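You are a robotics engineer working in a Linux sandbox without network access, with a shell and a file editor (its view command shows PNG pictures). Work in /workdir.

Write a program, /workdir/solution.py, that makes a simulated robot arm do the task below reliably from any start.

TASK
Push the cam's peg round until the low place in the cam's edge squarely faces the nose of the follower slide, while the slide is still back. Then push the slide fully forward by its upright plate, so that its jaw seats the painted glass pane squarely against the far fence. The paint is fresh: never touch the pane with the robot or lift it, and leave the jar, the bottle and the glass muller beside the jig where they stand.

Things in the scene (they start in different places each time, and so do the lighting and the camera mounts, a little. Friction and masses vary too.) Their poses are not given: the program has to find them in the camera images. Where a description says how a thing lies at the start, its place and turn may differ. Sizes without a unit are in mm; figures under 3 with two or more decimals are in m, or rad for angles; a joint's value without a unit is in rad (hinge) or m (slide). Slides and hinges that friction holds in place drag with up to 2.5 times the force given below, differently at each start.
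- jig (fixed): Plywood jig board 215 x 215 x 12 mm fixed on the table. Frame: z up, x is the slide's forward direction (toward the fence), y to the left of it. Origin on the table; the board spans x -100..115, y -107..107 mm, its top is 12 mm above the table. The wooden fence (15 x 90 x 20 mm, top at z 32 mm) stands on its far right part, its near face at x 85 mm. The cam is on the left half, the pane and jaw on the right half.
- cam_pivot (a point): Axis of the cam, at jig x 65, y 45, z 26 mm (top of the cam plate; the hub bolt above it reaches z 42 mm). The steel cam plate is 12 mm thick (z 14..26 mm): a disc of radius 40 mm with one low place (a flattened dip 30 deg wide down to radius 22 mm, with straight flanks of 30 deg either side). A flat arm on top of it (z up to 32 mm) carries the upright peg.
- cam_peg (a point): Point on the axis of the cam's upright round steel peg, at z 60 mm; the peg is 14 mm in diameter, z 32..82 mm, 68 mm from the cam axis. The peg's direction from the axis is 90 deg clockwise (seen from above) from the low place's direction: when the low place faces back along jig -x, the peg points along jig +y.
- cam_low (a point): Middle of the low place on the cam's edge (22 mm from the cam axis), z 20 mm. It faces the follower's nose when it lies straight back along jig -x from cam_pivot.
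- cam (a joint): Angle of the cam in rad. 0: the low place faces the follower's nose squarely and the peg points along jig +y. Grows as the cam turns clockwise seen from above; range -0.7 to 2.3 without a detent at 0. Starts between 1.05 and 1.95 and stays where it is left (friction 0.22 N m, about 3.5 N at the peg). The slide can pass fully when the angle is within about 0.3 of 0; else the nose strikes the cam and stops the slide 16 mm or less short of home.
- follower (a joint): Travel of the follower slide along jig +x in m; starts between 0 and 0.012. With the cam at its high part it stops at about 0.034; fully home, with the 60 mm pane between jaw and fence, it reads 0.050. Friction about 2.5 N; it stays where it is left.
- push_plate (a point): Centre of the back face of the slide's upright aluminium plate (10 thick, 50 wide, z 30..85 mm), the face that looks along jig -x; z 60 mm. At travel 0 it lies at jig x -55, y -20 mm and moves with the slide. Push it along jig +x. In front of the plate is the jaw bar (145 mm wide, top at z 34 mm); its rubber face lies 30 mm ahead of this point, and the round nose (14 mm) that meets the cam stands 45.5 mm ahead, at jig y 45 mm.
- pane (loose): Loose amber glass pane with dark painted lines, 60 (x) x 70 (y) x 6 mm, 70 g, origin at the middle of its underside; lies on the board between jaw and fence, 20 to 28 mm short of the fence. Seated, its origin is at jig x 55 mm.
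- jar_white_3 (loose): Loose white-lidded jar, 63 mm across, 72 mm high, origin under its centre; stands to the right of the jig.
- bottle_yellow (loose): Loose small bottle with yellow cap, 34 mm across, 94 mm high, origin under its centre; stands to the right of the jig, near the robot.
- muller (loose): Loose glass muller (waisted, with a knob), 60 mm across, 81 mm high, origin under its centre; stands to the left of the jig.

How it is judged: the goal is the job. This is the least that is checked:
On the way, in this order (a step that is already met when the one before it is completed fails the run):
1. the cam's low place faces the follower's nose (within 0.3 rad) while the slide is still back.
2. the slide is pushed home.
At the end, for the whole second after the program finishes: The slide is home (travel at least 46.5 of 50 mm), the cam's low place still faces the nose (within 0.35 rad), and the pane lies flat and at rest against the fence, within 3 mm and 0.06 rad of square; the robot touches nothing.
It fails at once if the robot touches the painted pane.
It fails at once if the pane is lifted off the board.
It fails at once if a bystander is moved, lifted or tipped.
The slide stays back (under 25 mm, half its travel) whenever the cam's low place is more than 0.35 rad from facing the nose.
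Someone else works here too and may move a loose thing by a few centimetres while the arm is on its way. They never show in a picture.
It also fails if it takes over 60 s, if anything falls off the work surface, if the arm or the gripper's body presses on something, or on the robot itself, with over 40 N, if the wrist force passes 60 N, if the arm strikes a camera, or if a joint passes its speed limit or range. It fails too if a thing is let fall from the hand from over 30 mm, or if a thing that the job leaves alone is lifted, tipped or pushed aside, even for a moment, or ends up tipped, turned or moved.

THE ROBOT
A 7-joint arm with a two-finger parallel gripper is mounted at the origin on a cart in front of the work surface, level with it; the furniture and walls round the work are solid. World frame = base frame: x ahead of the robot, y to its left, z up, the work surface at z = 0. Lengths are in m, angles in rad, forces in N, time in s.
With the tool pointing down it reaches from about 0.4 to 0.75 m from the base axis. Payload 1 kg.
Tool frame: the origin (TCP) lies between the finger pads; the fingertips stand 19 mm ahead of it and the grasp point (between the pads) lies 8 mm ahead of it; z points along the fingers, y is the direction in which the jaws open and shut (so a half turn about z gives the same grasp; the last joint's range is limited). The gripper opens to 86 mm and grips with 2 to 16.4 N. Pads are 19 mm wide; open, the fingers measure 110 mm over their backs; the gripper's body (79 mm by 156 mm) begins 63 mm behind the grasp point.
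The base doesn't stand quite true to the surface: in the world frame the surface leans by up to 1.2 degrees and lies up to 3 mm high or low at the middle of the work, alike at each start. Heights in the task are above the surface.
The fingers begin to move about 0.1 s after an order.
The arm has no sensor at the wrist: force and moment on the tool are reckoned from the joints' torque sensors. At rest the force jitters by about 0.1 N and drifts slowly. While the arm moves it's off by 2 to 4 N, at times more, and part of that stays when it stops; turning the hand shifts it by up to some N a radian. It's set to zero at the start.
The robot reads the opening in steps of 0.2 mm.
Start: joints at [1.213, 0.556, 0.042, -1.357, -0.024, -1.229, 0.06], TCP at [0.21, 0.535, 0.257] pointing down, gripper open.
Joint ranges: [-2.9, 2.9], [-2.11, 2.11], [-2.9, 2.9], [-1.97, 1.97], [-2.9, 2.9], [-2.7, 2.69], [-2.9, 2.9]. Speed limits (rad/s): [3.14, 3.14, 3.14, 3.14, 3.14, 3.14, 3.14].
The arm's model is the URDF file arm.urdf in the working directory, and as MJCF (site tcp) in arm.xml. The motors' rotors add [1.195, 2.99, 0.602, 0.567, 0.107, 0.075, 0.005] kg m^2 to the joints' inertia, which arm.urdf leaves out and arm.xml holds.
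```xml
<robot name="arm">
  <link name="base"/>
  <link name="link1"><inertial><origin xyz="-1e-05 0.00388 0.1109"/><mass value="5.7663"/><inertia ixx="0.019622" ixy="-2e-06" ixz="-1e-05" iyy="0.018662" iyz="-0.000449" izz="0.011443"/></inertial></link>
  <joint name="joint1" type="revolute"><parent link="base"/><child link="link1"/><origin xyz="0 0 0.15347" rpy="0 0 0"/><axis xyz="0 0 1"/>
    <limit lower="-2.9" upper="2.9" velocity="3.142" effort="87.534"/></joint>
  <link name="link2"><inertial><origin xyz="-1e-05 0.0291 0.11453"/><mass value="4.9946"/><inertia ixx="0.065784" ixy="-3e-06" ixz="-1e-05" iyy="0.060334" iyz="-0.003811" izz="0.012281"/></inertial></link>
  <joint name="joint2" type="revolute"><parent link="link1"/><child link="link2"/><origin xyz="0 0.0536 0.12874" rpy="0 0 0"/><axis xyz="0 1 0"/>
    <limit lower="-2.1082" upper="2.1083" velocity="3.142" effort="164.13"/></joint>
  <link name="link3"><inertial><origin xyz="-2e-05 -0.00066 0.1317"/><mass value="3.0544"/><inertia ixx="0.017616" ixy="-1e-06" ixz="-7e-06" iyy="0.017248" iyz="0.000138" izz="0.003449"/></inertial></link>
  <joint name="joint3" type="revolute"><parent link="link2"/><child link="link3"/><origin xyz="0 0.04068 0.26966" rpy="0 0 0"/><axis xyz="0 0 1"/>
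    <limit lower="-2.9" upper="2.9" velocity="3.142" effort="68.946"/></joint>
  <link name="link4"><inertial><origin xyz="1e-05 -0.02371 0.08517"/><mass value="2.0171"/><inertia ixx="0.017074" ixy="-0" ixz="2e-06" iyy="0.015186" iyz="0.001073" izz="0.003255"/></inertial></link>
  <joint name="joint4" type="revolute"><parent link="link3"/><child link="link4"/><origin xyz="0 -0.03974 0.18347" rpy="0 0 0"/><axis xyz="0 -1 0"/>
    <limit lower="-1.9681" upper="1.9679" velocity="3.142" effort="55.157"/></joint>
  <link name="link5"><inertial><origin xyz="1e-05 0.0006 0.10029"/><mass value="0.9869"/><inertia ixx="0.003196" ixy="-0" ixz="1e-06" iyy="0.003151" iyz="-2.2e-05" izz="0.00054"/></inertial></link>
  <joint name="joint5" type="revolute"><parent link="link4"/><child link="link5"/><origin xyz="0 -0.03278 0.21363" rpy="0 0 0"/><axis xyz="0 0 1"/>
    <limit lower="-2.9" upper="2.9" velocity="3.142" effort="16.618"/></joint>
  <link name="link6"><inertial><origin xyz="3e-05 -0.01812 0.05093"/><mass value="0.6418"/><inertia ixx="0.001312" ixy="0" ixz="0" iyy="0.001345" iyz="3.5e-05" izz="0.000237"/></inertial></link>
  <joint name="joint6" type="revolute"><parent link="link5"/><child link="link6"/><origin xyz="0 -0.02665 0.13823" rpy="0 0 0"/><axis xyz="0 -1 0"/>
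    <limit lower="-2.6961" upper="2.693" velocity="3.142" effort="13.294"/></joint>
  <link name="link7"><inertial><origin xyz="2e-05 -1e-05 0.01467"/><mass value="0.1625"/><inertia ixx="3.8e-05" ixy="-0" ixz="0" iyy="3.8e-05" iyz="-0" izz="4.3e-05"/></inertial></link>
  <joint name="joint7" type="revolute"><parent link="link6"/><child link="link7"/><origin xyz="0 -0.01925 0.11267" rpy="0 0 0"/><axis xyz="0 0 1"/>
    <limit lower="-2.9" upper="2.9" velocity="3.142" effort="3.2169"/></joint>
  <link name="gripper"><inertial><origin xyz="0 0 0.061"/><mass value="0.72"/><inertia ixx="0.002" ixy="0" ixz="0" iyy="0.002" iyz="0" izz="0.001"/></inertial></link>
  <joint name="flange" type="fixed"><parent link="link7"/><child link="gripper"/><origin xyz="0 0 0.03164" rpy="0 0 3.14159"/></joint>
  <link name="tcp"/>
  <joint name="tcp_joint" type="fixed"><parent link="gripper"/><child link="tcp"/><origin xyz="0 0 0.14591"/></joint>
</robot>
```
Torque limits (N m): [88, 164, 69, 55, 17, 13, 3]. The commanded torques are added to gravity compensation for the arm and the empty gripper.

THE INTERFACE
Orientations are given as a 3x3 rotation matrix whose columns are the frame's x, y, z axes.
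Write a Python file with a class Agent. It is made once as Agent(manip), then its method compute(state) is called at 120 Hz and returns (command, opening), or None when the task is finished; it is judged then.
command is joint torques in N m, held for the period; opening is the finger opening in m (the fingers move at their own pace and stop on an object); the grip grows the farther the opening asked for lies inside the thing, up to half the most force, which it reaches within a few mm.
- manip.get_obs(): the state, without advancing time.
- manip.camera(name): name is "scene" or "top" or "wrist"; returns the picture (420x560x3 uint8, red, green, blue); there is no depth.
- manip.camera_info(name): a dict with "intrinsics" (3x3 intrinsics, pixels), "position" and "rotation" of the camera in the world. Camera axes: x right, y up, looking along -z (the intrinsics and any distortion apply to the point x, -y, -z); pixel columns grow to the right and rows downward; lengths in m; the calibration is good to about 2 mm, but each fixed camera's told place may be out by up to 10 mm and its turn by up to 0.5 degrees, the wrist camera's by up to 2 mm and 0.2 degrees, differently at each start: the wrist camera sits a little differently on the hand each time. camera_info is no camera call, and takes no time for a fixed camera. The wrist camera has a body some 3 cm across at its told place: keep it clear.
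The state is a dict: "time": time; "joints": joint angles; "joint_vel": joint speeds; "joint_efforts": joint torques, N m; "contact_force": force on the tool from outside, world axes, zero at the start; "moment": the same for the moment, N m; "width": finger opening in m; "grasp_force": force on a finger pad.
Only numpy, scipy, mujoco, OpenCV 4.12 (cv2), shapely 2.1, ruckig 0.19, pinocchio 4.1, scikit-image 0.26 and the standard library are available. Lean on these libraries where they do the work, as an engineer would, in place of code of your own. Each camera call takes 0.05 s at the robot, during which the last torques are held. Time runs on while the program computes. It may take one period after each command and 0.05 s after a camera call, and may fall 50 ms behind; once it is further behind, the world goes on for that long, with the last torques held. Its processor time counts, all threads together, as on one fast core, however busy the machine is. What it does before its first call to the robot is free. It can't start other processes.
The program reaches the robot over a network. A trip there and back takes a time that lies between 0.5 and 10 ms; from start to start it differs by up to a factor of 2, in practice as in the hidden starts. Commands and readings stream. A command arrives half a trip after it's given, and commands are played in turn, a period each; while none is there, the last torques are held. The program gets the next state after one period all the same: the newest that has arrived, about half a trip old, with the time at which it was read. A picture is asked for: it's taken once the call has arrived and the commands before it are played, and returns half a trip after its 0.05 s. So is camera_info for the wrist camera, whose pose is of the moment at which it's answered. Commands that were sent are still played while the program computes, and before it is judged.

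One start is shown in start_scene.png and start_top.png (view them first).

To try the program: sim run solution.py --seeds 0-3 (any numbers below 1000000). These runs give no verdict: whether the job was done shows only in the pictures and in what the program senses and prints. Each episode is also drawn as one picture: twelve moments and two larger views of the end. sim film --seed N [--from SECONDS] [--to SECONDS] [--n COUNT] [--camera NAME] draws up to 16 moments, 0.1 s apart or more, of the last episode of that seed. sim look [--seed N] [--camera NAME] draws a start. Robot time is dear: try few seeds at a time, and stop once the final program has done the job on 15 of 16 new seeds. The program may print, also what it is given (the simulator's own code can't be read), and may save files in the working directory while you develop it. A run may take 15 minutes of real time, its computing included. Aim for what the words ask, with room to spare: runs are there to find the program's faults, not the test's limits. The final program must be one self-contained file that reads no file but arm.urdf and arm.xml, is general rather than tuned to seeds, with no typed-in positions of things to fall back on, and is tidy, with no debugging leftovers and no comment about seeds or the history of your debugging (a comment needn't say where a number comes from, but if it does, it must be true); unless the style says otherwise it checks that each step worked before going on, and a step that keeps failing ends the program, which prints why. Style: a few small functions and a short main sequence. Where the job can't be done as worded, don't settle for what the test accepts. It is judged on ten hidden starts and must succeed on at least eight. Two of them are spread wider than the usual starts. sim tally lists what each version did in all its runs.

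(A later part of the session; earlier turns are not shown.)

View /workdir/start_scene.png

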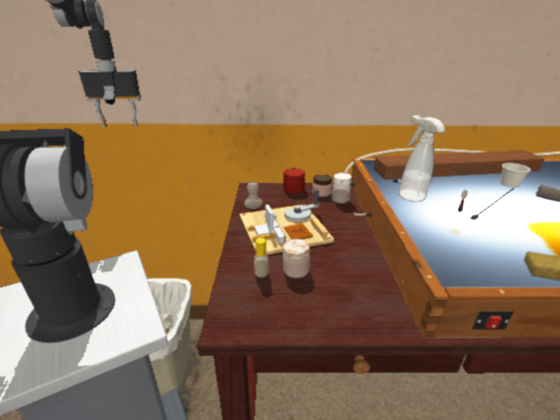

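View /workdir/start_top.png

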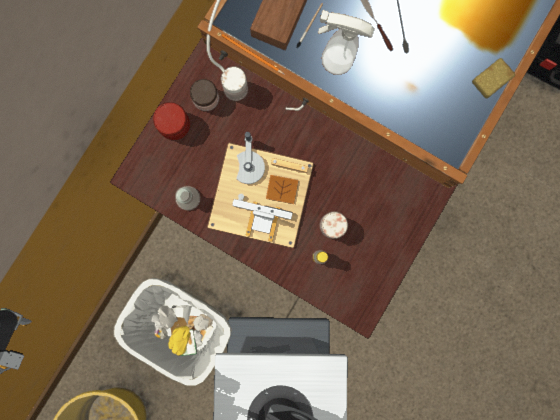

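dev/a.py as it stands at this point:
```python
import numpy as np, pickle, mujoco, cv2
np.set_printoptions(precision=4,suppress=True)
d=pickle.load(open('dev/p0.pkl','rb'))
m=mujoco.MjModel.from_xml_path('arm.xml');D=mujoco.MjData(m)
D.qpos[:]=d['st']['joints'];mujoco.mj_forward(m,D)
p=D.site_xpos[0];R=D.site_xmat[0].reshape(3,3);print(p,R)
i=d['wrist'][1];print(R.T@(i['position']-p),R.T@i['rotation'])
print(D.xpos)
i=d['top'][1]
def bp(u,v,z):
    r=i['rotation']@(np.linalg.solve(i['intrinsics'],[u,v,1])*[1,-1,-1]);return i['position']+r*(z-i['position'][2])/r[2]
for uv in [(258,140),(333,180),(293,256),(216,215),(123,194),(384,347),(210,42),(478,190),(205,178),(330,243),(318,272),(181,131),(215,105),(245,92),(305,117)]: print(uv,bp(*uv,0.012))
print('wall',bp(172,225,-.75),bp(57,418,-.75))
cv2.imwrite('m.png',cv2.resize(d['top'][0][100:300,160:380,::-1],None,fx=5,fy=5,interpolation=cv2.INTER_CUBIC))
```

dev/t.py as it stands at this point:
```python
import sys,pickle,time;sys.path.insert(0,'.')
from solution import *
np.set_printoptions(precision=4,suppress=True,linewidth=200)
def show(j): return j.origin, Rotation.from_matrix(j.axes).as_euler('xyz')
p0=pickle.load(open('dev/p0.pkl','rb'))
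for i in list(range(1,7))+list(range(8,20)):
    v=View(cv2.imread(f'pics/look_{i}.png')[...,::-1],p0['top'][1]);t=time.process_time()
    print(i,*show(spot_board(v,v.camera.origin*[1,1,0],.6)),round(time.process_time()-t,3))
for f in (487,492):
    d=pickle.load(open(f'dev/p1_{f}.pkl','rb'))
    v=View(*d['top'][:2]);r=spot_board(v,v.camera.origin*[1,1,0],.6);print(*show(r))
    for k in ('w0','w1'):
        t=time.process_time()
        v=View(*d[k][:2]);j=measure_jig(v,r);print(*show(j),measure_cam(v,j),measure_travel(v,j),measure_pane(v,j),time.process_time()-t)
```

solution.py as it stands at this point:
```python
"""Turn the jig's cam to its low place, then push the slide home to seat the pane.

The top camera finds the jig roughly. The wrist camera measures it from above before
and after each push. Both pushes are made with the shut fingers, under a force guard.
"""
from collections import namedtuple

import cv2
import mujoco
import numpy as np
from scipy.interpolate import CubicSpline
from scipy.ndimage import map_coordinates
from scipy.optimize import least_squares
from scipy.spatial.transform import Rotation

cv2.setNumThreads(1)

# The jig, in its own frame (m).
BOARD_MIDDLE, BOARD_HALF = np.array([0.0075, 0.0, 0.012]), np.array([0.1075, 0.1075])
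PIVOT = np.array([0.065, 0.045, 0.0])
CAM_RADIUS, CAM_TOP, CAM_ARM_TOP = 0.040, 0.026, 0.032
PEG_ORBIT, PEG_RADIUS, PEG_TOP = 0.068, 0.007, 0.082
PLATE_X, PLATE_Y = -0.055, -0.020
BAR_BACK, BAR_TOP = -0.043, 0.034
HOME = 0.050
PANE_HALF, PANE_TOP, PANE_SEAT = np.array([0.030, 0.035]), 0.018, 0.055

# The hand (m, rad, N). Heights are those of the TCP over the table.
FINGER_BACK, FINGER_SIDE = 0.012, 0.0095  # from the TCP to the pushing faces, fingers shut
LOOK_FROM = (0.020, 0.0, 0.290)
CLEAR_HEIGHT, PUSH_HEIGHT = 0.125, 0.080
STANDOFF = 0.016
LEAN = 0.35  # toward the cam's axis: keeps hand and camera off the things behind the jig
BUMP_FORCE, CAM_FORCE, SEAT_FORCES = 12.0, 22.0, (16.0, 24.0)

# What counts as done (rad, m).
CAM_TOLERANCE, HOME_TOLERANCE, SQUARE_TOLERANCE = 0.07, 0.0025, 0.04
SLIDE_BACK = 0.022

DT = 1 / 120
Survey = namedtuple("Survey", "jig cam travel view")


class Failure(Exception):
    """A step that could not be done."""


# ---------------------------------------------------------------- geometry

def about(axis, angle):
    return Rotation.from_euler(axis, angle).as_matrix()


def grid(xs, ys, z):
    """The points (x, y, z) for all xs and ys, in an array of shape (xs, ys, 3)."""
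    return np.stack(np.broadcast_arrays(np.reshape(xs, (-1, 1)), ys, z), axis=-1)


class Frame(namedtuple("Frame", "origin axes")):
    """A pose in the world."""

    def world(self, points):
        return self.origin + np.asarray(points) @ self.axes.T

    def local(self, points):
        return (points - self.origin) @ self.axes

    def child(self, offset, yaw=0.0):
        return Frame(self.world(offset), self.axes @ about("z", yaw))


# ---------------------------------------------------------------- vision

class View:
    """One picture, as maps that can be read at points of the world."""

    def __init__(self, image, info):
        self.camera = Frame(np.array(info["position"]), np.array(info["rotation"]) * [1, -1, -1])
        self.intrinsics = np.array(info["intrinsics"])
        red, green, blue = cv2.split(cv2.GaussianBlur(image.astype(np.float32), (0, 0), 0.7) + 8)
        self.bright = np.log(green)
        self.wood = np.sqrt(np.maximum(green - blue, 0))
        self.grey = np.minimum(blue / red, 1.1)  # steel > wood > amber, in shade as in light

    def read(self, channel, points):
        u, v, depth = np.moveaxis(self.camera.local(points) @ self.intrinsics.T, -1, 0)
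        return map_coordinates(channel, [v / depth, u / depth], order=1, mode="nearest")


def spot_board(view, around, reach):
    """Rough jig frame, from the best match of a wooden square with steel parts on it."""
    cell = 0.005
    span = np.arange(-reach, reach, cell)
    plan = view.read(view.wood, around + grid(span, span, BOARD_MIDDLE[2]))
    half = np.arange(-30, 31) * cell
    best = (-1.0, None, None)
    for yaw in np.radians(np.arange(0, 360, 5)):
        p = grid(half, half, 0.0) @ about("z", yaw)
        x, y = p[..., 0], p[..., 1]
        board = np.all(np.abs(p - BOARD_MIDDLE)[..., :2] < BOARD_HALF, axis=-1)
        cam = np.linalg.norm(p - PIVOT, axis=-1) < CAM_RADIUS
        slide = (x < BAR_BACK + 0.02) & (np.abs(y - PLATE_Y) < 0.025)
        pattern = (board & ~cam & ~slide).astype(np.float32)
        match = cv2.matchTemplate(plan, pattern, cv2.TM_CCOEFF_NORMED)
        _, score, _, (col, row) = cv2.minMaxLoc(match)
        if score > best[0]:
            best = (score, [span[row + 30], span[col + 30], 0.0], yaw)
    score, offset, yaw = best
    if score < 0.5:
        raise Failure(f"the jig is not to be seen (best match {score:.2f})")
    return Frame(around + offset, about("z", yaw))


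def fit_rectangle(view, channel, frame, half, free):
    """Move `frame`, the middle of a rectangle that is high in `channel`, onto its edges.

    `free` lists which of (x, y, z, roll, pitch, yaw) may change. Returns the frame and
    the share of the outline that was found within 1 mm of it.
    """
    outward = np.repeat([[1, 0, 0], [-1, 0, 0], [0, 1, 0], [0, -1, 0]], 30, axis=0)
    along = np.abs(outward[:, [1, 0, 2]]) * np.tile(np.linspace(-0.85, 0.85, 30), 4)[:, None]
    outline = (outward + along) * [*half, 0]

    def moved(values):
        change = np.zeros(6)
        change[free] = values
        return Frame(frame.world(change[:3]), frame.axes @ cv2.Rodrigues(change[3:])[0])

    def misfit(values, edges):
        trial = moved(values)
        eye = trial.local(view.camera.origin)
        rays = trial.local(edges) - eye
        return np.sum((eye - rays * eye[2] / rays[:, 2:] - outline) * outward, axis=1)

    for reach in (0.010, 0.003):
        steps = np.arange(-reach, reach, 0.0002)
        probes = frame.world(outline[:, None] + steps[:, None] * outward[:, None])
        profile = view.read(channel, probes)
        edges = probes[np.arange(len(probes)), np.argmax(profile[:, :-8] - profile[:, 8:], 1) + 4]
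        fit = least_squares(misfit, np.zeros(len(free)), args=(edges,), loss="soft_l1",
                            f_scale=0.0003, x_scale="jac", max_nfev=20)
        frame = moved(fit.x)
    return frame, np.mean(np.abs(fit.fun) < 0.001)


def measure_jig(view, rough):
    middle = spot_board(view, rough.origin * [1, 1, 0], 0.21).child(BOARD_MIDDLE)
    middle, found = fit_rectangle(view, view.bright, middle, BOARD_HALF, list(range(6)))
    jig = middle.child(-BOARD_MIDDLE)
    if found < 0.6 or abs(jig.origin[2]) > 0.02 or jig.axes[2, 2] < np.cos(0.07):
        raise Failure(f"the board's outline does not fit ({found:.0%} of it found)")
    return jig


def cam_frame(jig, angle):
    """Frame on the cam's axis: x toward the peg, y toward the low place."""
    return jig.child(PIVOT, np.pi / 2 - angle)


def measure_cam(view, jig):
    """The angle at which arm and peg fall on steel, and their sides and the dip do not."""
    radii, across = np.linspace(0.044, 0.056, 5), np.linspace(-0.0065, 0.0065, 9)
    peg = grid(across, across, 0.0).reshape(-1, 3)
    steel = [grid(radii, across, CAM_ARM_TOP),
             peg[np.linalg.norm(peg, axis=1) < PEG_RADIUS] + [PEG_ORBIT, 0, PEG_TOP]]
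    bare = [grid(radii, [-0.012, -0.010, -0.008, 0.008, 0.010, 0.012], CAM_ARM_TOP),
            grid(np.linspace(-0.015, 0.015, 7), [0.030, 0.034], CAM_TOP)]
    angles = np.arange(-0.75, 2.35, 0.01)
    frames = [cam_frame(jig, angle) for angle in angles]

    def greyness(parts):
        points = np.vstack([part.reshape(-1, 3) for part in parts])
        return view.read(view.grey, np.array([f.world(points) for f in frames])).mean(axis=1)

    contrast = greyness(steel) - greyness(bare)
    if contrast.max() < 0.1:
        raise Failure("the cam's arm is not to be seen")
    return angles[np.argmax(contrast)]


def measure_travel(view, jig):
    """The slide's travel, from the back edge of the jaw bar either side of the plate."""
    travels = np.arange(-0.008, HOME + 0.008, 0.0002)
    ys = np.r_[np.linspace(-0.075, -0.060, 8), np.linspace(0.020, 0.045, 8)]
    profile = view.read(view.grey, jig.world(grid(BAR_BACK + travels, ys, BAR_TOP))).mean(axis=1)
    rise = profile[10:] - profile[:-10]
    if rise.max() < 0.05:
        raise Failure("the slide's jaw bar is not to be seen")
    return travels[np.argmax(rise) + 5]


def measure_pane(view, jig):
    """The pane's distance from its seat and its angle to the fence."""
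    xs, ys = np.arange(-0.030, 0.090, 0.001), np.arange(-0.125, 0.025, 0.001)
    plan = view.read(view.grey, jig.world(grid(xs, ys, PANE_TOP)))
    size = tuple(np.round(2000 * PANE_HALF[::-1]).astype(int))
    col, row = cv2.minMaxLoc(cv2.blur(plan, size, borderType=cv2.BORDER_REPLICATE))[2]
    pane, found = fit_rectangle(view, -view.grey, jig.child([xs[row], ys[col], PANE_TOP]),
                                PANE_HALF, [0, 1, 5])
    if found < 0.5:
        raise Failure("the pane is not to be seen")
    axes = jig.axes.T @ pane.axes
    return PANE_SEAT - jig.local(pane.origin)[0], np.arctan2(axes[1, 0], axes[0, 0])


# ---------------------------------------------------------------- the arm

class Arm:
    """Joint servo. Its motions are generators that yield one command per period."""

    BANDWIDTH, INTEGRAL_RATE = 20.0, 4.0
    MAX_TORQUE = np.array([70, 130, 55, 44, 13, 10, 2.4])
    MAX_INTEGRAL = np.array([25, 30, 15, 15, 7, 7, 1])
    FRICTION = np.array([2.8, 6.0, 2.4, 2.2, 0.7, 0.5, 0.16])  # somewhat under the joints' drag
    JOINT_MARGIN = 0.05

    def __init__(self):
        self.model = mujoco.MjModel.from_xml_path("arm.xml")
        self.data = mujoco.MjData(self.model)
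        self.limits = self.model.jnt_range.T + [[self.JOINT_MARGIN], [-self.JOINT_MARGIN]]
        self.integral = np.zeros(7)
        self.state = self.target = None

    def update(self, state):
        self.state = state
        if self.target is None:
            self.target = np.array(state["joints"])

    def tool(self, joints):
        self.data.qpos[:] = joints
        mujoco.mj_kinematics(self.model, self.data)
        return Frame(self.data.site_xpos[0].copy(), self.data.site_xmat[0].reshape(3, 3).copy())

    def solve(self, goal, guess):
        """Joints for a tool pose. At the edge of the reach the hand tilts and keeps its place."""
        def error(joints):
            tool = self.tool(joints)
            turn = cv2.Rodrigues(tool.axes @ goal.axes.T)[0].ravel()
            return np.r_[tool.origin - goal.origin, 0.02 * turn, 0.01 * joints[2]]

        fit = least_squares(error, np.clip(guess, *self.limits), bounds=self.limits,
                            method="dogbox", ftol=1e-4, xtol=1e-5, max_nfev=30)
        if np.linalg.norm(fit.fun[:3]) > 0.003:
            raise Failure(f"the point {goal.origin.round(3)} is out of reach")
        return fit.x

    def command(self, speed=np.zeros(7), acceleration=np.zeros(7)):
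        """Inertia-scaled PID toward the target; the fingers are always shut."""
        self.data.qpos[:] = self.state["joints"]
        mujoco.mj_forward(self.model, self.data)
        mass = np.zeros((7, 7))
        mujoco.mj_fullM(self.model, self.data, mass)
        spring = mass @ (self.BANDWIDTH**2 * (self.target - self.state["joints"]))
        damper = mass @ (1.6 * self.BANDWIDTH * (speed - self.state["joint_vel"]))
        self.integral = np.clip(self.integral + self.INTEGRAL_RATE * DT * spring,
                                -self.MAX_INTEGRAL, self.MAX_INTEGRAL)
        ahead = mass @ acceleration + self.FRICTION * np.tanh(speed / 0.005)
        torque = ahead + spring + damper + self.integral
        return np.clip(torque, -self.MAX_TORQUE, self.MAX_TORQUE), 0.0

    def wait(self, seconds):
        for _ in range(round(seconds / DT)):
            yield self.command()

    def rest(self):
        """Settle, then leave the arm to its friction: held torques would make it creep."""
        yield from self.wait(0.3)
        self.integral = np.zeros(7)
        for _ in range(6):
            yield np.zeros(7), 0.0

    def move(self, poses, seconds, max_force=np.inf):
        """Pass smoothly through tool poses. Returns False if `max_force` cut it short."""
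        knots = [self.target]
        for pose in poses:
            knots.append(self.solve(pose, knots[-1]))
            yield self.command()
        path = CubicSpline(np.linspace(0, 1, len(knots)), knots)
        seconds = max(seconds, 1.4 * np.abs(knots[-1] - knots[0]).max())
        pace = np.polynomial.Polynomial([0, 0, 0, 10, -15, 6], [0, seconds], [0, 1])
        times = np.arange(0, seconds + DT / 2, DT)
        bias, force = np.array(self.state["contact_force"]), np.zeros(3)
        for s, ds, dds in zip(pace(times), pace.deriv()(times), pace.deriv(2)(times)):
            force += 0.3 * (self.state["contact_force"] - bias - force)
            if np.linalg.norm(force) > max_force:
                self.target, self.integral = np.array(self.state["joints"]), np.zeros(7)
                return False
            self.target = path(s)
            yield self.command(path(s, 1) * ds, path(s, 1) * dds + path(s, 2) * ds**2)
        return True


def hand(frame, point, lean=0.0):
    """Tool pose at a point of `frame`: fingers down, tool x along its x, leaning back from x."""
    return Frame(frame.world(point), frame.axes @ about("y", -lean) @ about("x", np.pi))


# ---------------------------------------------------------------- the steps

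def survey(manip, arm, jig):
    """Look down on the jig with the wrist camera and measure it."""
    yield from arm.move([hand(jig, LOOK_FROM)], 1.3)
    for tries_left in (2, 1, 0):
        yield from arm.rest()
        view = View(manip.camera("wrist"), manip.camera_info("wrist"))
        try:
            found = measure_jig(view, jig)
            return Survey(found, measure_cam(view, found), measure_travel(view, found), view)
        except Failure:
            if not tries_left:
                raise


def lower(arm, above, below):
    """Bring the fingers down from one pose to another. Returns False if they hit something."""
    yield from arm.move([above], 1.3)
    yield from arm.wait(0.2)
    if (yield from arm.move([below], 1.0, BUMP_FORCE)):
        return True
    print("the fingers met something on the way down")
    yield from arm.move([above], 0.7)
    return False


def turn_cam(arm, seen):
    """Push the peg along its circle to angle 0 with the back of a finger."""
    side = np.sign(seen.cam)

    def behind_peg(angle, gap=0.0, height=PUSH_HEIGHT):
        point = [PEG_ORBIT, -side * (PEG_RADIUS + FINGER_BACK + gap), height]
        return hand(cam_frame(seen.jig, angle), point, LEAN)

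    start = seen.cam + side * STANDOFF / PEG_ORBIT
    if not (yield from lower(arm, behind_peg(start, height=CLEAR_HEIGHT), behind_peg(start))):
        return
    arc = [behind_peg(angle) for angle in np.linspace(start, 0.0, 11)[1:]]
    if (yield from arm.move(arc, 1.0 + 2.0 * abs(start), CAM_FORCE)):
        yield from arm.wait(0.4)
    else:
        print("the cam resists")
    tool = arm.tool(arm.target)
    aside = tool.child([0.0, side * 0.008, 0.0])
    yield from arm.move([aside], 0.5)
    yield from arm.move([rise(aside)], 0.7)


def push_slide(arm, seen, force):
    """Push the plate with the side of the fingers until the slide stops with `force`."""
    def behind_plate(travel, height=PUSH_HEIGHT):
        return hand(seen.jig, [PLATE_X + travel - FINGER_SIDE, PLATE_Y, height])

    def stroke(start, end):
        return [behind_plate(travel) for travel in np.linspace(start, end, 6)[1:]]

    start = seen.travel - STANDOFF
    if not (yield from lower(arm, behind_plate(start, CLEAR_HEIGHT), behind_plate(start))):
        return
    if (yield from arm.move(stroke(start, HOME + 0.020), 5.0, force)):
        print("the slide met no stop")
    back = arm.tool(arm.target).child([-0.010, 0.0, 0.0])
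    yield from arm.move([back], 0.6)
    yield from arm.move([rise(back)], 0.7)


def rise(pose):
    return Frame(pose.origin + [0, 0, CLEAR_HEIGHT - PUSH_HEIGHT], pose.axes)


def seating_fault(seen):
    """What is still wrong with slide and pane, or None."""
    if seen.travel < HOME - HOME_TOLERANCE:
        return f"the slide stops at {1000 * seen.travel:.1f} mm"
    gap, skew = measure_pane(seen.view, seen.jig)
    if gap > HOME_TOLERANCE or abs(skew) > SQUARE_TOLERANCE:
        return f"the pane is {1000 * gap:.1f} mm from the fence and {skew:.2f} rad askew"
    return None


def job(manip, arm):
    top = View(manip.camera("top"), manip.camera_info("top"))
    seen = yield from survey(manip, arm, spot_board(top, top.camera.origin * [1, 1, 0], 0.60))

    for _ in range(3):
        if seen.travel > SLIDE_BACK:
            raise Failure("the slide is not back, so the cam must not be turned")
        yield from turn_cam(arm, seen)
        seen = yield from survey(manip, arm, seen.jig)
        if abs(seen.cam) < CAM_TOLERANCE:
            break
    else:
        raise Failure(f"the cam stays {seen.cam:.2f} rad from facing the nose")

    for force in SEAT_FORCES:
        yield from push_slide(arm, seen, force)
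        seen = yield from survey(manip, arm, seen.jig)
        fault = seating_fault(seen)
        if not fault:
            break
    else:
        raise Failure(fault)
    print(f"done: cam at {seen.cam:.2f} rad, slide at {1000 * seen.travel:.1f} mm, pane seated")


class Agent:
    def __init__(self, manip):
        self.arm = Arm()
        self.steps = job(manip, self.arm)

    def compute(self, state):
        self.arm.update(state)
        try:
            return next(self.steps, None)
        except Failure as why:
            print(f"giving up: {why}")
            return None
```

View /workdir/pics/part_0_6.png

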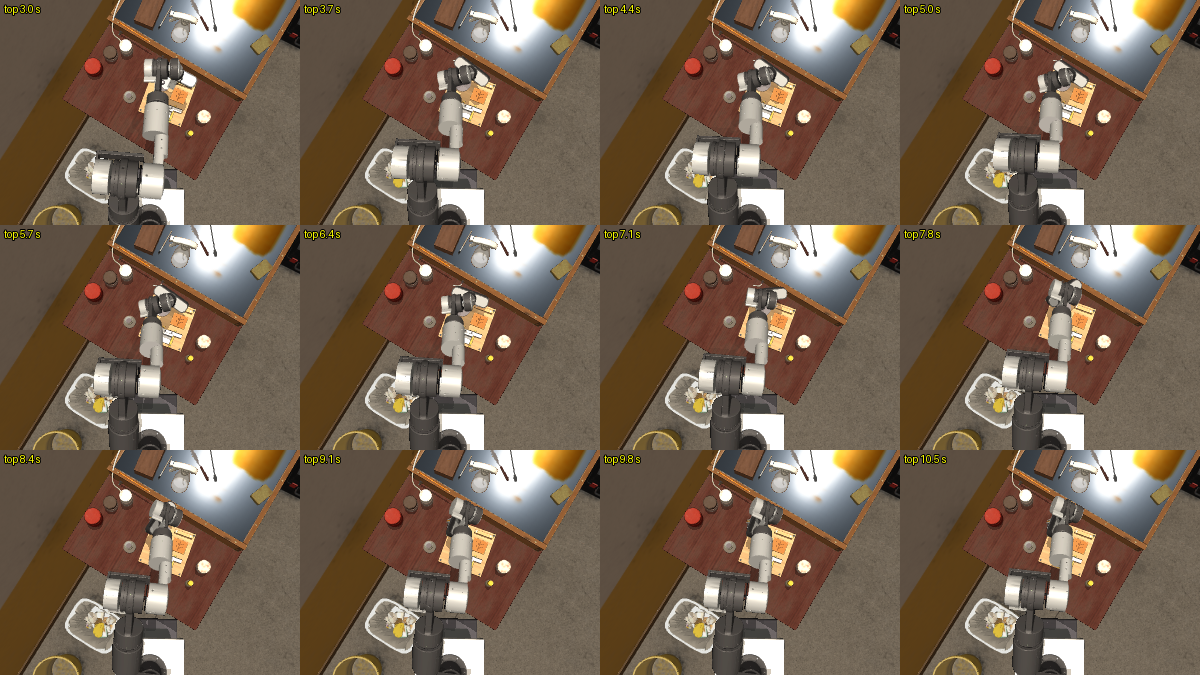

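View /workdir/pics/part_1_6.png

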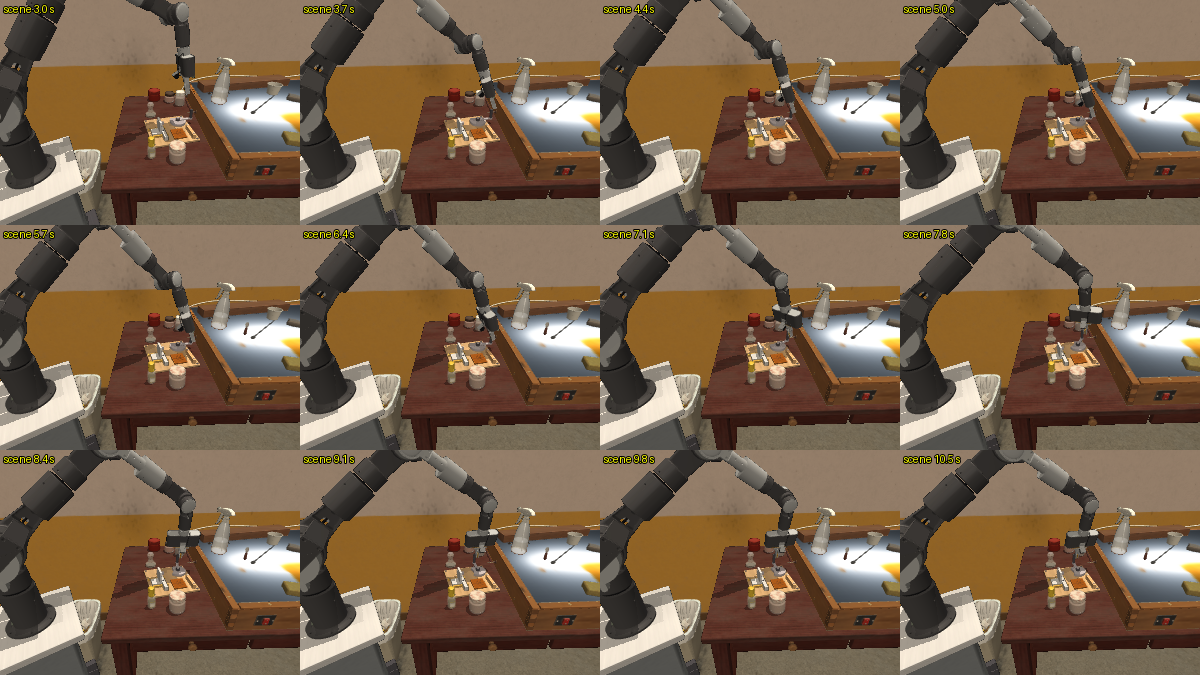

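```bash
cd /workdir; sed -i 's/FINGER_SIDE = 0.012, 0.0095/FINGER_SIDE = 0.011, 0.0095/' solution.py; cat > dev/t2.py <<'E'
import sys,pickle,glob,itertools;sys.path.insert(0,'.')
from solution import *
np.set_printoptions(precision=3,suppress=True,linewidth=200)
# reach
q0=np.array([1.213,0.556,0.042,-1.357,-0.024,-1.229,0.06])
for x,y,yaw,cam in [(.43,0,-.7,1.95),(.43,0,.2,1.05),(.42,-.16,-.6,1.95),(.45,.13,-.7,1.95),(.64,.1,.2,1.5),(.64,.1,-.7,1.95),(.6,-.16,.2,1.05),(.48,-.17,.25,1.95)]:
    a=Arm();a.update(dict(joints=q0,joint_vel=np.zeros(7),contact_force=np.zeros(3)))
    jig=Frame(np.array([x,y,0]),about('z',yaw));S=Survey(jig,cam,0,None);Q=[];P=[];T=[]
    def seq():
        yield from a.move([hand(jig,LOOK_FROM)],1.3);yield from turn_cam(a,S)
        yield from a.move([hand(jig,LOOK_FROM)],1.3);yield from push_slide(a,S,99);yield from a.move([hand(jig,LOOK_FROM)],1.3)
    try:
        for c in seq():
            a.state['joints']=a.target;Q.append(a.target);t=a.tool(a.target);P.append(jig.local(t.origin));T.append(np.arccos(-t.axes[2,2]))
    except Failure as e: print(e)
    Q=np.array(Q);P=np.array(P)
    print((x,y,yaw),'t',round(len(Q)*DT,1),'|q|',np.abs(Q).max(0),'min|q6|',np.abs(Q[:,5]).min().round(2),'v',np.abs(np.diff(Q,axis=0)).max().round(4)*120,'zmin',P[:,2].min().round(4),'tilt',np.max(T).round(2))
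# lighting
rng=np.random.default_rng(0)
for f in sorted(glob.glob('dev/r_*.pkl')):
    d=pickle.load(open(f,'rb'));J=Frame(*d['seen'][0][0])
    for g in ([.45,.45,.45],[1.5,1.5,1.5],[1.9,1.9,1.9],[1.2,1,.75],[.8,1,1.25]):
        out=[]
        for k,(im,info) in enumerate(d['pics']):
            v=View(np.clip(im*np.array(g)+rng.normal(0,3,im.shape),0,255),info)
            try:
                if k==0: r=spot_board(v,v.camera.origin*[1,1,0],.6);out.append(f'top {np.linalg.norm((r.origin-J.origin)[:2])*1e3:.0f} {np.arccos(r.axes[:,0]@J.axes[:,0]):.2f}')
                else:
                    j=measure_jig(v,J);s=d['seen'][k-1];out.append(f'{np.linalg.norm(j.origin-J.origin)*1e3:.1f} {measure_cam(v,j)-s[1]:+.2f} {1e3*(measure_travel(v,j)-s[2]):+.1f}')
                    if k==3: out.append(str(np.array(measure_pane(v,j))*[1e3,1]))
            except Failure as e: out.append(str(e))
        print(f[6:10],g,' | '.join(out))
E
python3 dev/t2.py | grep -v "met no stop"
```

```text
(0.43, 0, -0.7) t 24.6 |q| [1.213 0.699 0.35  1.921 0.621 1.229 1.91 ] min|q6| 0.24 v 1.788 zmin 0.08 tilt nan
(0.43, 0, 0.2) t 22.2 |q| [1.213 0.709 0.352 1.918 0.562 1.229 2.023] min|q6| 0.34 v 1.344 zmin 0.08 tilt 0.35
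(0.42, -0.16, -0.6) t 25.0 |q| [1.213 0.743 0.318 1.921 0.702 1.229 1.684] min|q6| 0.26 v 1.752 zmin 0.0799 tilt 0.35
(0.45, 0.13, -0.7) t 24.0 |q| [1.213 0.733 0.167 1.918 0.668 1.229 2.06 ] min|q6| 0.3 v 1.608 zmin 0.08 tilt 0.35
(0.64, 0.1, 0.2) t 22.7 |q| [1.213 1.124 0.042 1.566 0.375 1.496 1.686] min|q6| 0.67 v 1.344 zmin 0.08 tilt nan
(0.64, 0.1, -0.7) t 23.8 |q| [1.213 1.076 0.042 1.519 0.411 1.479 1.714] min|q6| 0.71 v 1.344 zmin 0.08 tilt nan
(0.6, -0.16, 0.2) t 22.3 |q| [1.213 1.024 0.042 1.596 0.403 1.428 2.063] min|q6| 0.74 v 1.344 zmin 0.08 tilt nan
(0.48, -0.17, 0.25) t 24.3 |q| [1.213 0.804 0.042 1.918 0.498 1.246 2.246] min|q6| 0.3 v 1.344 zmin 0.08 tilt nan
4833 [0.45, 0.45, 0.45] top 1 0.01 | 0.1 +0.00 -0.2 | 0.2 +0.00 +0.0 | 0.3 +0.00 +0.0 | [0.011 0.003]
4833 [1.5, 1.5, 1.5] top 1 0.01 | 0.2 +0.01 +23.8 | 0.3 -0.01 +0.2 | 0.1 -0.01 +0.0 | [0.133 0.001]
4833 [1.9, 1.9, 1.9] top 565 3.05 | the jig is not to be seen (best match 0.22) | the jig is not to be seen (best match 0.22) | the jig is not to be seen (best match 0.13)
4833 [1.2, 1, 0.75] top 1 0.01 | 0.0 +0.00 +0.4 | 0.1 +0.00 +0.2 | 0.2 +0.00 +0.0 | [0.102 0.004]
4833 [0.8, 1, 1.25] top 1 0.01 | 0.0 +0.01 -1.2 | 0.1 +0.00 -1.0 | the cam's arm is not to be seen
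4880 [0.45, 0.45, 0.45] top 8 0.04 | 0.2 +0.00 -2.0 | 0.3 +0.00 -1.8 | 0.1 +0.00 -2.0 | [0.363 0.001]
4880 [1.5, 1.5, 1.5] top 8 0.04 | 0.1 +0.00 -1.8 | 0.3 +0.00 -1.8 | the jig is not to be seen (best match 0.49)
4880 [1.9, 1.9, 1.9] top 429 3.02 | the jig is not to be seen (best match 0.27) | the jig is not to be seen (best match 0.27) | the jig is not to be seen (best match 0.29)
4880 [1.2, 1, 0.75] top 8 0.04 | 0.1 +0.00 -2.0 | 0.2 +0.00 -1.8 | 0.2 +0.00 -2.0 | [0.369 0.001]
4880 [0.8, 1, 1.25] top 8 0.04 | 0.0 -0.01 -3.4 | the cam's arm is not to be seen | the cam's arm is not to be seen
4929 [0.45, 0.45, 0.45] top 4 0.04 | 0.0 +0.00 -0.2 | 0.2 +0.01 +0.2 | 0.5 +0.00 +0.0 | [-0.223  0.   ]
4929 [1.5, 1.5, 1.5] top 442 3.01 | 0.2 +0.00 +0.2 | 0.3 +0.00 +0.0 | 0.5 +0.00 +0.0 | the pane is not to be seen
4929 [1.9, 1.9, 1.9] top 442 3.01 | the jig is not to be seen (best match 0.20) | the jig is not to be seen (best match 0.21) | the jig is not to be seen (best match 0.21)
4929 [1.2, 1, 0.75] top 1 0.04 | 0.1 +0.00 -0.2 | 0.3 +0.00 +0.0 | 0.5 +0.00 +0.0 | [-0.14  -0.003]
4929 [0.8, 1, 1.25] top 1 0.04 | the cam's arm is not to be seen | the cam's arm is not to be seen | the cam's arm is not to be seen
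5311 [0.45, 0.45, 0.45] top 11 0.03 | 0.1 +0.00 +0.0 | 0.2 +0.00 +0.2 | 0.1 -0.01 +0.0 | [0.015 0.001]
5311 [1.5, 1.5, 1.5] top 467 2.68 | the jig is not to be seen (best match 0.37) | the jig is not to be seen (best match 0.43) | the jig is not to be seen (best match 0.37)
5311 [1.9, 1.9, 1.9] top 467 2.68 | the jig is not to be seen (best match 0.30) | the jig is not to be seen (best match 0.27) | the jig is not to be seen (best match 0.27)
5311 [1.2, 1, 0.75] top 11 0.03 | 0.1 +0.00 +0.0 | 0.2 +0.00 +0.0 | the cam's arm is not to be seen
5311 [0.8, 1, 1.25] top 11 0.03 | the cam's arm is not to be seen | the cam's arm is not to be seen | the cam's arm is not to be seen
5658 [0.45, 0.45, 0.45] top 4 0.02 | 0.2 +0.00 +0.0 | 0.3 +0.00 +0.0 | 0.2 +0.00 +0.0 | [0.163 0.   ]
5658 [1.5, 1.5, 1.5] top 533 2.95 | 0.1 +0.00 +0.0 | 0.3 +0.00 +0.0 | 0.1 +0.00 +0.2 | [ 0.063 -0.005]
5658 [1.9, 1.9, 1.9] top 780 2.72 | the jig is not to be seen (best match 0.28) | the jig is not to be seen (best match 0.28) | the jig is not to be seen (best match 0.33)
5658 [1.2, 1, 0.75] top 4 0.02 | 0.0 +0.00 +0.2 | 0.3 +0.00 +0.0 | 0.1 +0.00 +0.0 | [0.217 0.001]
5658 [0.8, 1, 1.25] top 4 0.02 | the cam's arm is not to be seen | the cam's arm is not to be seen | the cam's arm is not to be seen
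/workdir/dev/t2.py:14: RuntimeWarning: invalid value encountered in arccos
  a.state['joints']=a.target;Q.append(a.target);t=a.tool(a.target);P.append(jig.local(t.origin));T.append(np.arccos(-t.axes[2,2]))
```

```bash
cd /workdir; python3 - <<'E'
s=open('solution.py').read()
s=s.replace("self.grey = np.minimum(blue / red, 1.1)  #","self.grey = np.log(blue / red)  #")
a=s.index("def spot_board");b=s.index("def fit_rectangle")
s=s[:a]+'''def jig_patterns(yaw):
    """How the jig, turned by `yaw`, looks from above in a View's bright, wood and grey maps."""
    span = np.arange(-PATTERN_HALF, PATTERN_HALF + 1) * CELL
    points = (grid(span, span, 0.0) @ about("z", yaw))[..., :2]

    def box(middle, half):
        return np.all(np.abs(points - middle) < half, axis=-1)

    board = box(BOARD_MIDDLE[:2], BOARD_HALF)
    steel = np.linalg.norm(points - PIVOT[:2], axis=-1) < CAM_RADIUS
    steel |= box([PLATE_X, PLATE_Y], [0.035, 0.025])
    pane = box([PANE_SEAT - 0.020, PANE_Y], PANE_HALF)
    return [np.float32(p) for p in (board, board & ~steel, 1.0 * steel - pane)]


PATTERNS = {yaw: jig_patterns(yaw) for yaw in np.radians(np.arange(0, 360, 5))}


def spot_board(view, around, reach):
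    """Rough jig frame, from the best match of its patterns within `reach` of a point."""
    span = np.arange(-reach, reach, CELL)
    points = around * [1, 1, 0] + grid(span, span, BOARD_MIDDLE[2])
    plans = [view.read(channel, points) for channel in (view.bright, view.wood, view.grey)]
    matches = []
    for yaw, patterns in PATTERNS.items():
        bright, wood, grey = (cv2.matchTemplate(plan, pattern, cv2.TM_CCOEFF_NORMED)
                              for plan, pattern in zip(plans, patterns))
        _, score, _, (col, row) = cv2.minMaxLoc(0.5 * bright + 0.15 * wood + 0.35 * grey)
        matches.append((score, yaw, row + PATTERN_HALF, col + PATTERN_HALF))
    score, yaw, row, col = max(matches)
    if score < 0.35:
        raise Failure(f"the jig is not to be seen (best match {score:.2f})")
    return Frame(points[row, col] * [1, 1, 0], about("z", yaw))


'''+s[b:]
s=s.replace("spot_board(view, rough.origin * [1, 1, 0], 0.21)","spot_board(view, rough.origin, 0.21)").replace("top.camera.origin * [1, 1, 0], 0.60","top.camera.origin, 0.60")
s=s.replace("PANE_HALF, PANE_TOP, PANE_SEAT = np.array([0.030, 0.035]), 0.018, 0.055","PANE_HALF, PANE_TOP = np.array([0.030, 0.035]), 0.018\nPANE_SEAT, PANE_Y = 0.055, -0.050")
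s=s.replace("DT = 1 / 120\n","DT = 1 / 120\nCELL, PATTERN_HALF = 0.005, 30  # the rough search's grid (m) and its patterns' size (cells)\n")
s=s.replace('''    travels = np.arange(-0.008, HOME + 0.008, 0.0002)''','''    travels = np.arange(-0.012, HOME + 0.012, 0.0002)''')
s=s.replace('''    rise = profile[10:] - profile[:-10]
    if rise.max() < 0.05:
        raise Failure("the slide's jaw bar is not to be seen")
    return travels[np.argmax(rise) + 5]''','''    step = np.correlate(profile, np.sign(np.arange(-25, 26)) / 25, "valid")
    if step.max() < 0.04:
        raise Failure("the slide's jaw bar is not to be seen")
    return travels[np.argmax(step) + 25]''')
s=s.replace("contrast.max() < 0.1:","contrast.max() < 0.06:")
open('solution.py','w').write(s)
t=open('dev/t2.py').read()
t=t[:t.index('# reach')]+t[t.index('# lighting'):]
open('dev/t3.py','w').write(t.replace("([.45,.45,.45],","([1,1,1],[.45,.45,.45],"))
E
sed 's/^    if score < 0.35/    print("  s%.2f"%score,end="")\n&/; s/^    if contrast.max/    print(" c%.2f"%contrast.max(),end="")\n&/; s/^    if step.max/    print(" t%.2f"%step.max(),end="")\n&/' solution.py > dev/soldbg.py; sed -i 's/from solution/from soldbg/' dev/t3.py; python3 dev/t3.py; python3 dev/t.py
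python3 -c "
import cv2,numpy as np,pickle,glob
D=[pickle.load(open(f,'rb'))['pics'] for f in sorted(glob.glob('dev/r_*.pkl'))]
cv2.imwrite('m.png',np.vstack([np.hstack([d[k][0][:330,90:470,::-1] for d in D]) for k in (1,2,3)]))"
```

View /workdir/m.png

```text
  s0.84  s0.73 c0.38 t0.26  s0.73 c0.32 t0.27  s0.66 c0.26 t0.304833 [1, 1, 1] top 1 0.01 | 0.0 +0.00 +0.0 | 0.1 +0.00 -0.2 | 0.2 +0.00 -0.2 | [0.021 0.002]
  s0.84  s0.73 c0.35 t0.25  s0.73 c0.31 t0.25  s0.66 c0.25 t0.294833 [0.45, 0.45, 0.45] top 1 0.01 | 0.1 +0.01 +0.2 | 0.1 +0.00 -0.2 | 0.3 +0.00 -0.2 | [ 0.073 -0.004]
  s0.75  s0.65 c0.29 t0.08  s0.65 c0.24 t0.09  s0.62 c0.16 t0.174833 [1.5, 1.5, 1.5] top 1 0.01 | 0.2 +0.01 +0.2 | 0.2 -0.01 +0.0 | 0.2 +0.00 +0.2 | [0.051 0.002]
  s0.56  s0.48 c0.18 t0.12  s0.48 c0.11 t0.13  s0.48 c0.054833 [1.9, 1.9, 1.9] top 1 0.01 | 0.8 +0.01 +24.2 | 0.8 -0.02 +23.8 | the cam's arm is not to be seen
  s0.83  s0.73 c0.36 t0.23  s0.73 c0.31 t0.24  s0.66 c0.25 t0.324833 [1.2, 1, 0.75] top 1 0.01 | 0.0 +0.00 +0.4 | 0.1 +0.00 +0.2 | 0.2 +0.00 +0.0 | [0.021 0.   ]
  s0.84  s0.71 c0.38 t0.25  s0.71 c0.32 t0.26  s0.65 c0.25 t0.294833 [0.8, 1, 1.25] top 1 0.01 | 0.1 +0.01 +0.2 | 0.1 +0.00 -0.2 | 0.2 +0.00 -0.2 | [0.064 0.002]
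  s0.81  s0.71 c0.38 t0.28  s0.70 c0.32 t0.28  s0.64 c0.28 t0.294880 [1, 1, 1] top 8 0.04 | 0.0 +0.00 -2.2 | 0.2 +0.00 -2.2 | 0.2 +0.00 -2.0 | [0.361 0.002]
  s0.81  s0.71 c0.34 t0.26  s0.70 c0.29 t0.27  s0.64 c0.26 t0.284880 [0.45, 0.45, 0.45] top 8 0.04 | 0.3 +0.00 -2.2 | 0.2 +0.00 -2.0 | 0.1 +0.00 -2.0 | [0.267 0.002]
  s0.75  s0.67 c0.29 t0.17  s0.65 c0.20 t0.17  s0.61 c0.20 t0.244880 [1.5, 1.5, 1.5] top 8 0.04 | 0.1 +0.00 -2.4 | 0.3 +0.00 -2.4 | 0.4 +0.00 -1.4 | [0.276 0.   ]
  s0.59  s0.51 c0.18 t0.12  s0.50 c0.05  s0.49 c0.08 t0.094880 [1.9, 1.9, 1.9] top 8 0.04 | 0.6 +0.00 -7.4 | the cam's arm is not to be seen | 0.8 +0.00 -0.8 | [0.42  0.004]
  s0.80  s0.71 c0.35 t0.28  s0.71 c0.31 t0.28  s0.65 c0.27 t0.294880 [1.2, 1, 0.75] top 8 0.04 | 0.0 +0.00 -2.2 | 0.2 -0.01 -2.2 | 0.2 +0.00 -2.0 | [0.355 0.001]
  s0.81  s0.70 c0.37 t0.28  s0.69 c0.31 t0.28  s0.63 c0.27 t0.304880 [0.8, 1, 1.25] top 8 0.04 | 0.1 +0.00 -2.2 | 0.2 +0.00 -2.2 | 0.3 +0.00 -2.0 | [0.344 0.003]
  s0.75  s0.68 c0.34 t0.26  s0.69 c0.29 t0.30  s0.62 c0.25 t0.304929 [1, 1, 1] top 1 0.04 | 0.0 +0.00 -0.2 | 0.3 +0.00 +0.0 | 0.6 +0.00 -0.2 | [-0.174 -0.005]
  s0.75  s0.68 c0.32 t0.25  s0.69 c0.26 t0.29  s0.62 c0.24 t0.294929 [0.45, 0.45, 0.45] top 1 0.04 | 0.1 +0.00 -0.2 | 0.3 +0.00 -0.2 | 0.5 +0.00 -0.2 | [-0.215 -0.004]
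  s0.62  s0.65 c0.26 t0.14  s0.65 c0.17 t0.24  s0.60 c0.15 t0.254929 [1.5, 1.5, 1.5] top 1 0.04 | 0.2 +0.00 +0.0 | 0.3 +0.01 +0.2 | 0.6 +0.00 -0.2 | the pane is not to be seen
  s0.42  s0.48 c0.13 t0.17  s0.48 c-0.03  s0.49 c0.13 t0.134929 [1.9, 1.9, 1.9] top 1 0.04 | 0.9 +0.01 +23.6 | the cam's arm is not to be seen | 15.2 +1.49 -16.0 | the pane is not to be seen
  s0.76  s0.69 c0.34 t0.26  s0.69 c0.29 t0.30  s0.64 c0.25 t0.294929 [1.2, 1, 0.75] top 1 0.04 | 0.0 +0.00 -0.2 | 0.3 +0.01 +0.0 | 0.5 +0.00 -0.2 | [-0.2    0.001]
  s0.74  s0.68 c0.34 t0.27  s0.68 c0.27 t0.31  s0.62 c0.24 t0.304929 [0.8, 1, 1.25] top 1 0.04 | 0.0 +0.00 -0.2 | 0.3 +0.00 +0.0 | 0.5 +0.00 -0.2 | [-0.159  0.001]
  s0.80  s0.75 c0.22 t0.29  s0.77 c0.20 t0.22  s0.705311 [1, 1, 1] top 11 0.03 | 0.1 +0.00 +0.2 | 0.2 +0.00 -0.2 | the board's outline does not fit (48% of it found)
  s0.80  s0.75 c0.20 t0.28  s0.77 c0.19 t0.21  s0.705311 [0.45, 0.45, 0.45] top 11 0.03 | 0.1 +0.00 +0.2 | 0.3 +0.00 -0.2 | the board's outline does not fit (57% of it found)
  s0.61  s0.66 c0.12 t0.36  s0.68 c0.10 t0.24  s0.645311 [1.5, 1.5, 1.5] top 11 0.03 | 0.6 +0.00 +0.0 | 0.5 +0.00 -16.4 | the board's outline does not fit (65% of it found)
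  s0.50  s0.52 c0.06  s0.53 c-0.01  s0.51 c-0.005311 [1.9, 1.9, 1.9] top 11 0.03 | the cam's arm is not to be seen | the cam's arm is not to be seen | the cam's arm is not to be seen
  s0.79  s0.76 c0.23 t0.28  s0.78 c0.21 t0.22  s0.725311 [1.2, 1, 0.75] top 11 0.03 | 0.1 +0.00 +0.2 | 0.2 -0.01 -0.2 | the board's outline does not fit (60% of it found)
  s0.78  s0.73 c0.22 t0.30  s0.75 c0.19 t0.22  s0.685311 [0.8, 1, 1.25] top 11 0.03 | 0.0 +0.00 +0.2 | 0.1 +0.00 -0.2 | the board's outline does not fit (49% of it found)
  s0.85  s0.77 c0.38 t0.33  s0.77 c0.30 t0.34  s0.68 c0.27 t0.355658 [1, 1, 1] top 4 0.02 | 0.0 +0.00 +0.0 | 0.3 +0.00 +0.0 | 0.2 +0.01 -0.2 | [ 0.321 -0.001]
  s0.85  s0.77 c0.35 t0.31  s0.77 c0.28 t0.31  s0.68 c0.26 t0.335658 [0.45, 0.45, 0.45] top 4 0.02 | 0.1 +0.00 +0.0 | 0.3 +0.00 +0.0 | 0.3 +0.01 +0.0 | [ 0.191 -0.001]
  s0.71  s0.73 c0.30 t0.35  s0.74 c0.18 t0.35  s0.66 c0.16 t0.205658 [1.5, 1.5, 1.5] top 4 0.02 | 0.1 +0.00 +0.0 | 0.3 +0.00 +0.0 | 0.1 +0.00 +0.0 | [0.179 0.001]
  s0.52  s0.56 c0.21 t0.25  s0.57 c0.02  s0.54 c0.025658 [1.9, 1.9, 1.9] top 4 0.02 | 0.6 +0.00 +0.0 | the cam's arm is not to be seen | the cam's arm is not to be seen
  s0.86  s0.79 c0.38 t0.33  s0.79 c0.30 t0.33  s0.71 c0.27 t0.355658 [1.2, 1, 0.75] top 4 0.02 | 0.1 +0.00 +0.0 | 0.3 +0.00 +0.0 | 0.1 +0.00 -0.2 | [0.246 0.001]
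  s0.86  s0.75 c0.38 t0.34  s0.75 c0.29 t0.34  s0.67 c0.25 t0.345658 [0.8, 1, 1.25] top 4 0.02 | 0.1 +0.00 +0.0 | 0.3 +0.00 +0.0 | 0.2 +0.00 -0.2 | [0.299 0.   ]
1 [0.5531 0.0587 0.    ] [ 0.      0.     -0.5236] 0.459
2 [0.5831 0.0037 0.    ] [ 0.      0.     -0.0873] 0.459
3 [0.5581 0.0087 0.    ] [ 0.      0.     -0.4363] 0.418
4 [0.5931 0.0437 0.    ] [ 0.      0.     -0.2618] 0.42
5 [0.5581 0.0237 0.    ] [ 0.      0.     -0.4363] 0.401
6 [ 0.5581 -0.0063  0.    ] [ 0.      0.     -0.3491] 0.403
8 [ 0.5881 -0.0463  0.    ] [ 0.      0.     -0.3491] 0.443
9 [0.5781 0.0437 0.    ] [ 0.      0.     -0.3491] 0.425
10 [0.5681 0.0337 0.    ] [ 0.      0.     -0.0873] 0.42
11 [ 0.5481 -0.0113  0.    ] [ 0.      0.     -0.1745] 0.421
12 [ 0.5081 -0.0713  0.    ] [ 0.      0.     -0.4363] 0.451
13 [0.4831 0.0337 0.    ] [ 0.      0.     -0.5236] 0.419
14 [0.5681 0.0737 0.    ] [ 0.      0.     -0.4363] 0.442
15 [0.5281 0.0737 0.    ] [ 0.      0.     -0.3491] 0.388
16 [0.5081 0.0287 0.    ] [ 0.      0.     -0.0873] 0.398
17 [0.5131 0.0237 0.    ] [ 0.      0.     -0.4363] 0.388
18 [0.5481 0.0387 0.    ] [ 0.      0.     -0.3491] 0.388
19 [ 0.5231 -0.0763  0.    ] [ 0.      0.     -0.3491] 0.422
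[0.4804 0.02   0.    ] [ 0.      0.     -0.5236]
[ 0.488   0.0228 -0.0025] [-0.019  -0.0129 -0.488 ] 1.9400000000000022 0.0024000000000000375 (np.float64(0.026831737175865105), np.float64(-0.0575766812324245)) 0.4116362080000009
[ 0.4881  0.023  -0.0025] [-0.0164 -0.0088 -0.4868] 1.9400000000000022 0.002200000000000037 (np.float64(0.026927231932074393), np.float64(-0.060237343069356256)) 0.37403173000000045
[ 0.4845 -0.1042  0.    ] [ 0.      0.     -0.4363]
[ 0.4833 -0.1036 -0.0011] [-0.0117 -0.0095 -0.4323] 1.2600000000000016 0.01020000000000006 (np.float64(0.023772997311206464), np.float64(0.056167839418092745)) 0.2956783380000001
[ 0.4832 -0.1036 -0.0013] [-0.0119 -0.0082 -0.4313] 1.2700000000000018 0.01020000000000006 (np.float64(0.023684846404470737), np.float64(0.05691929589757263)) 0.30224747200000124
```

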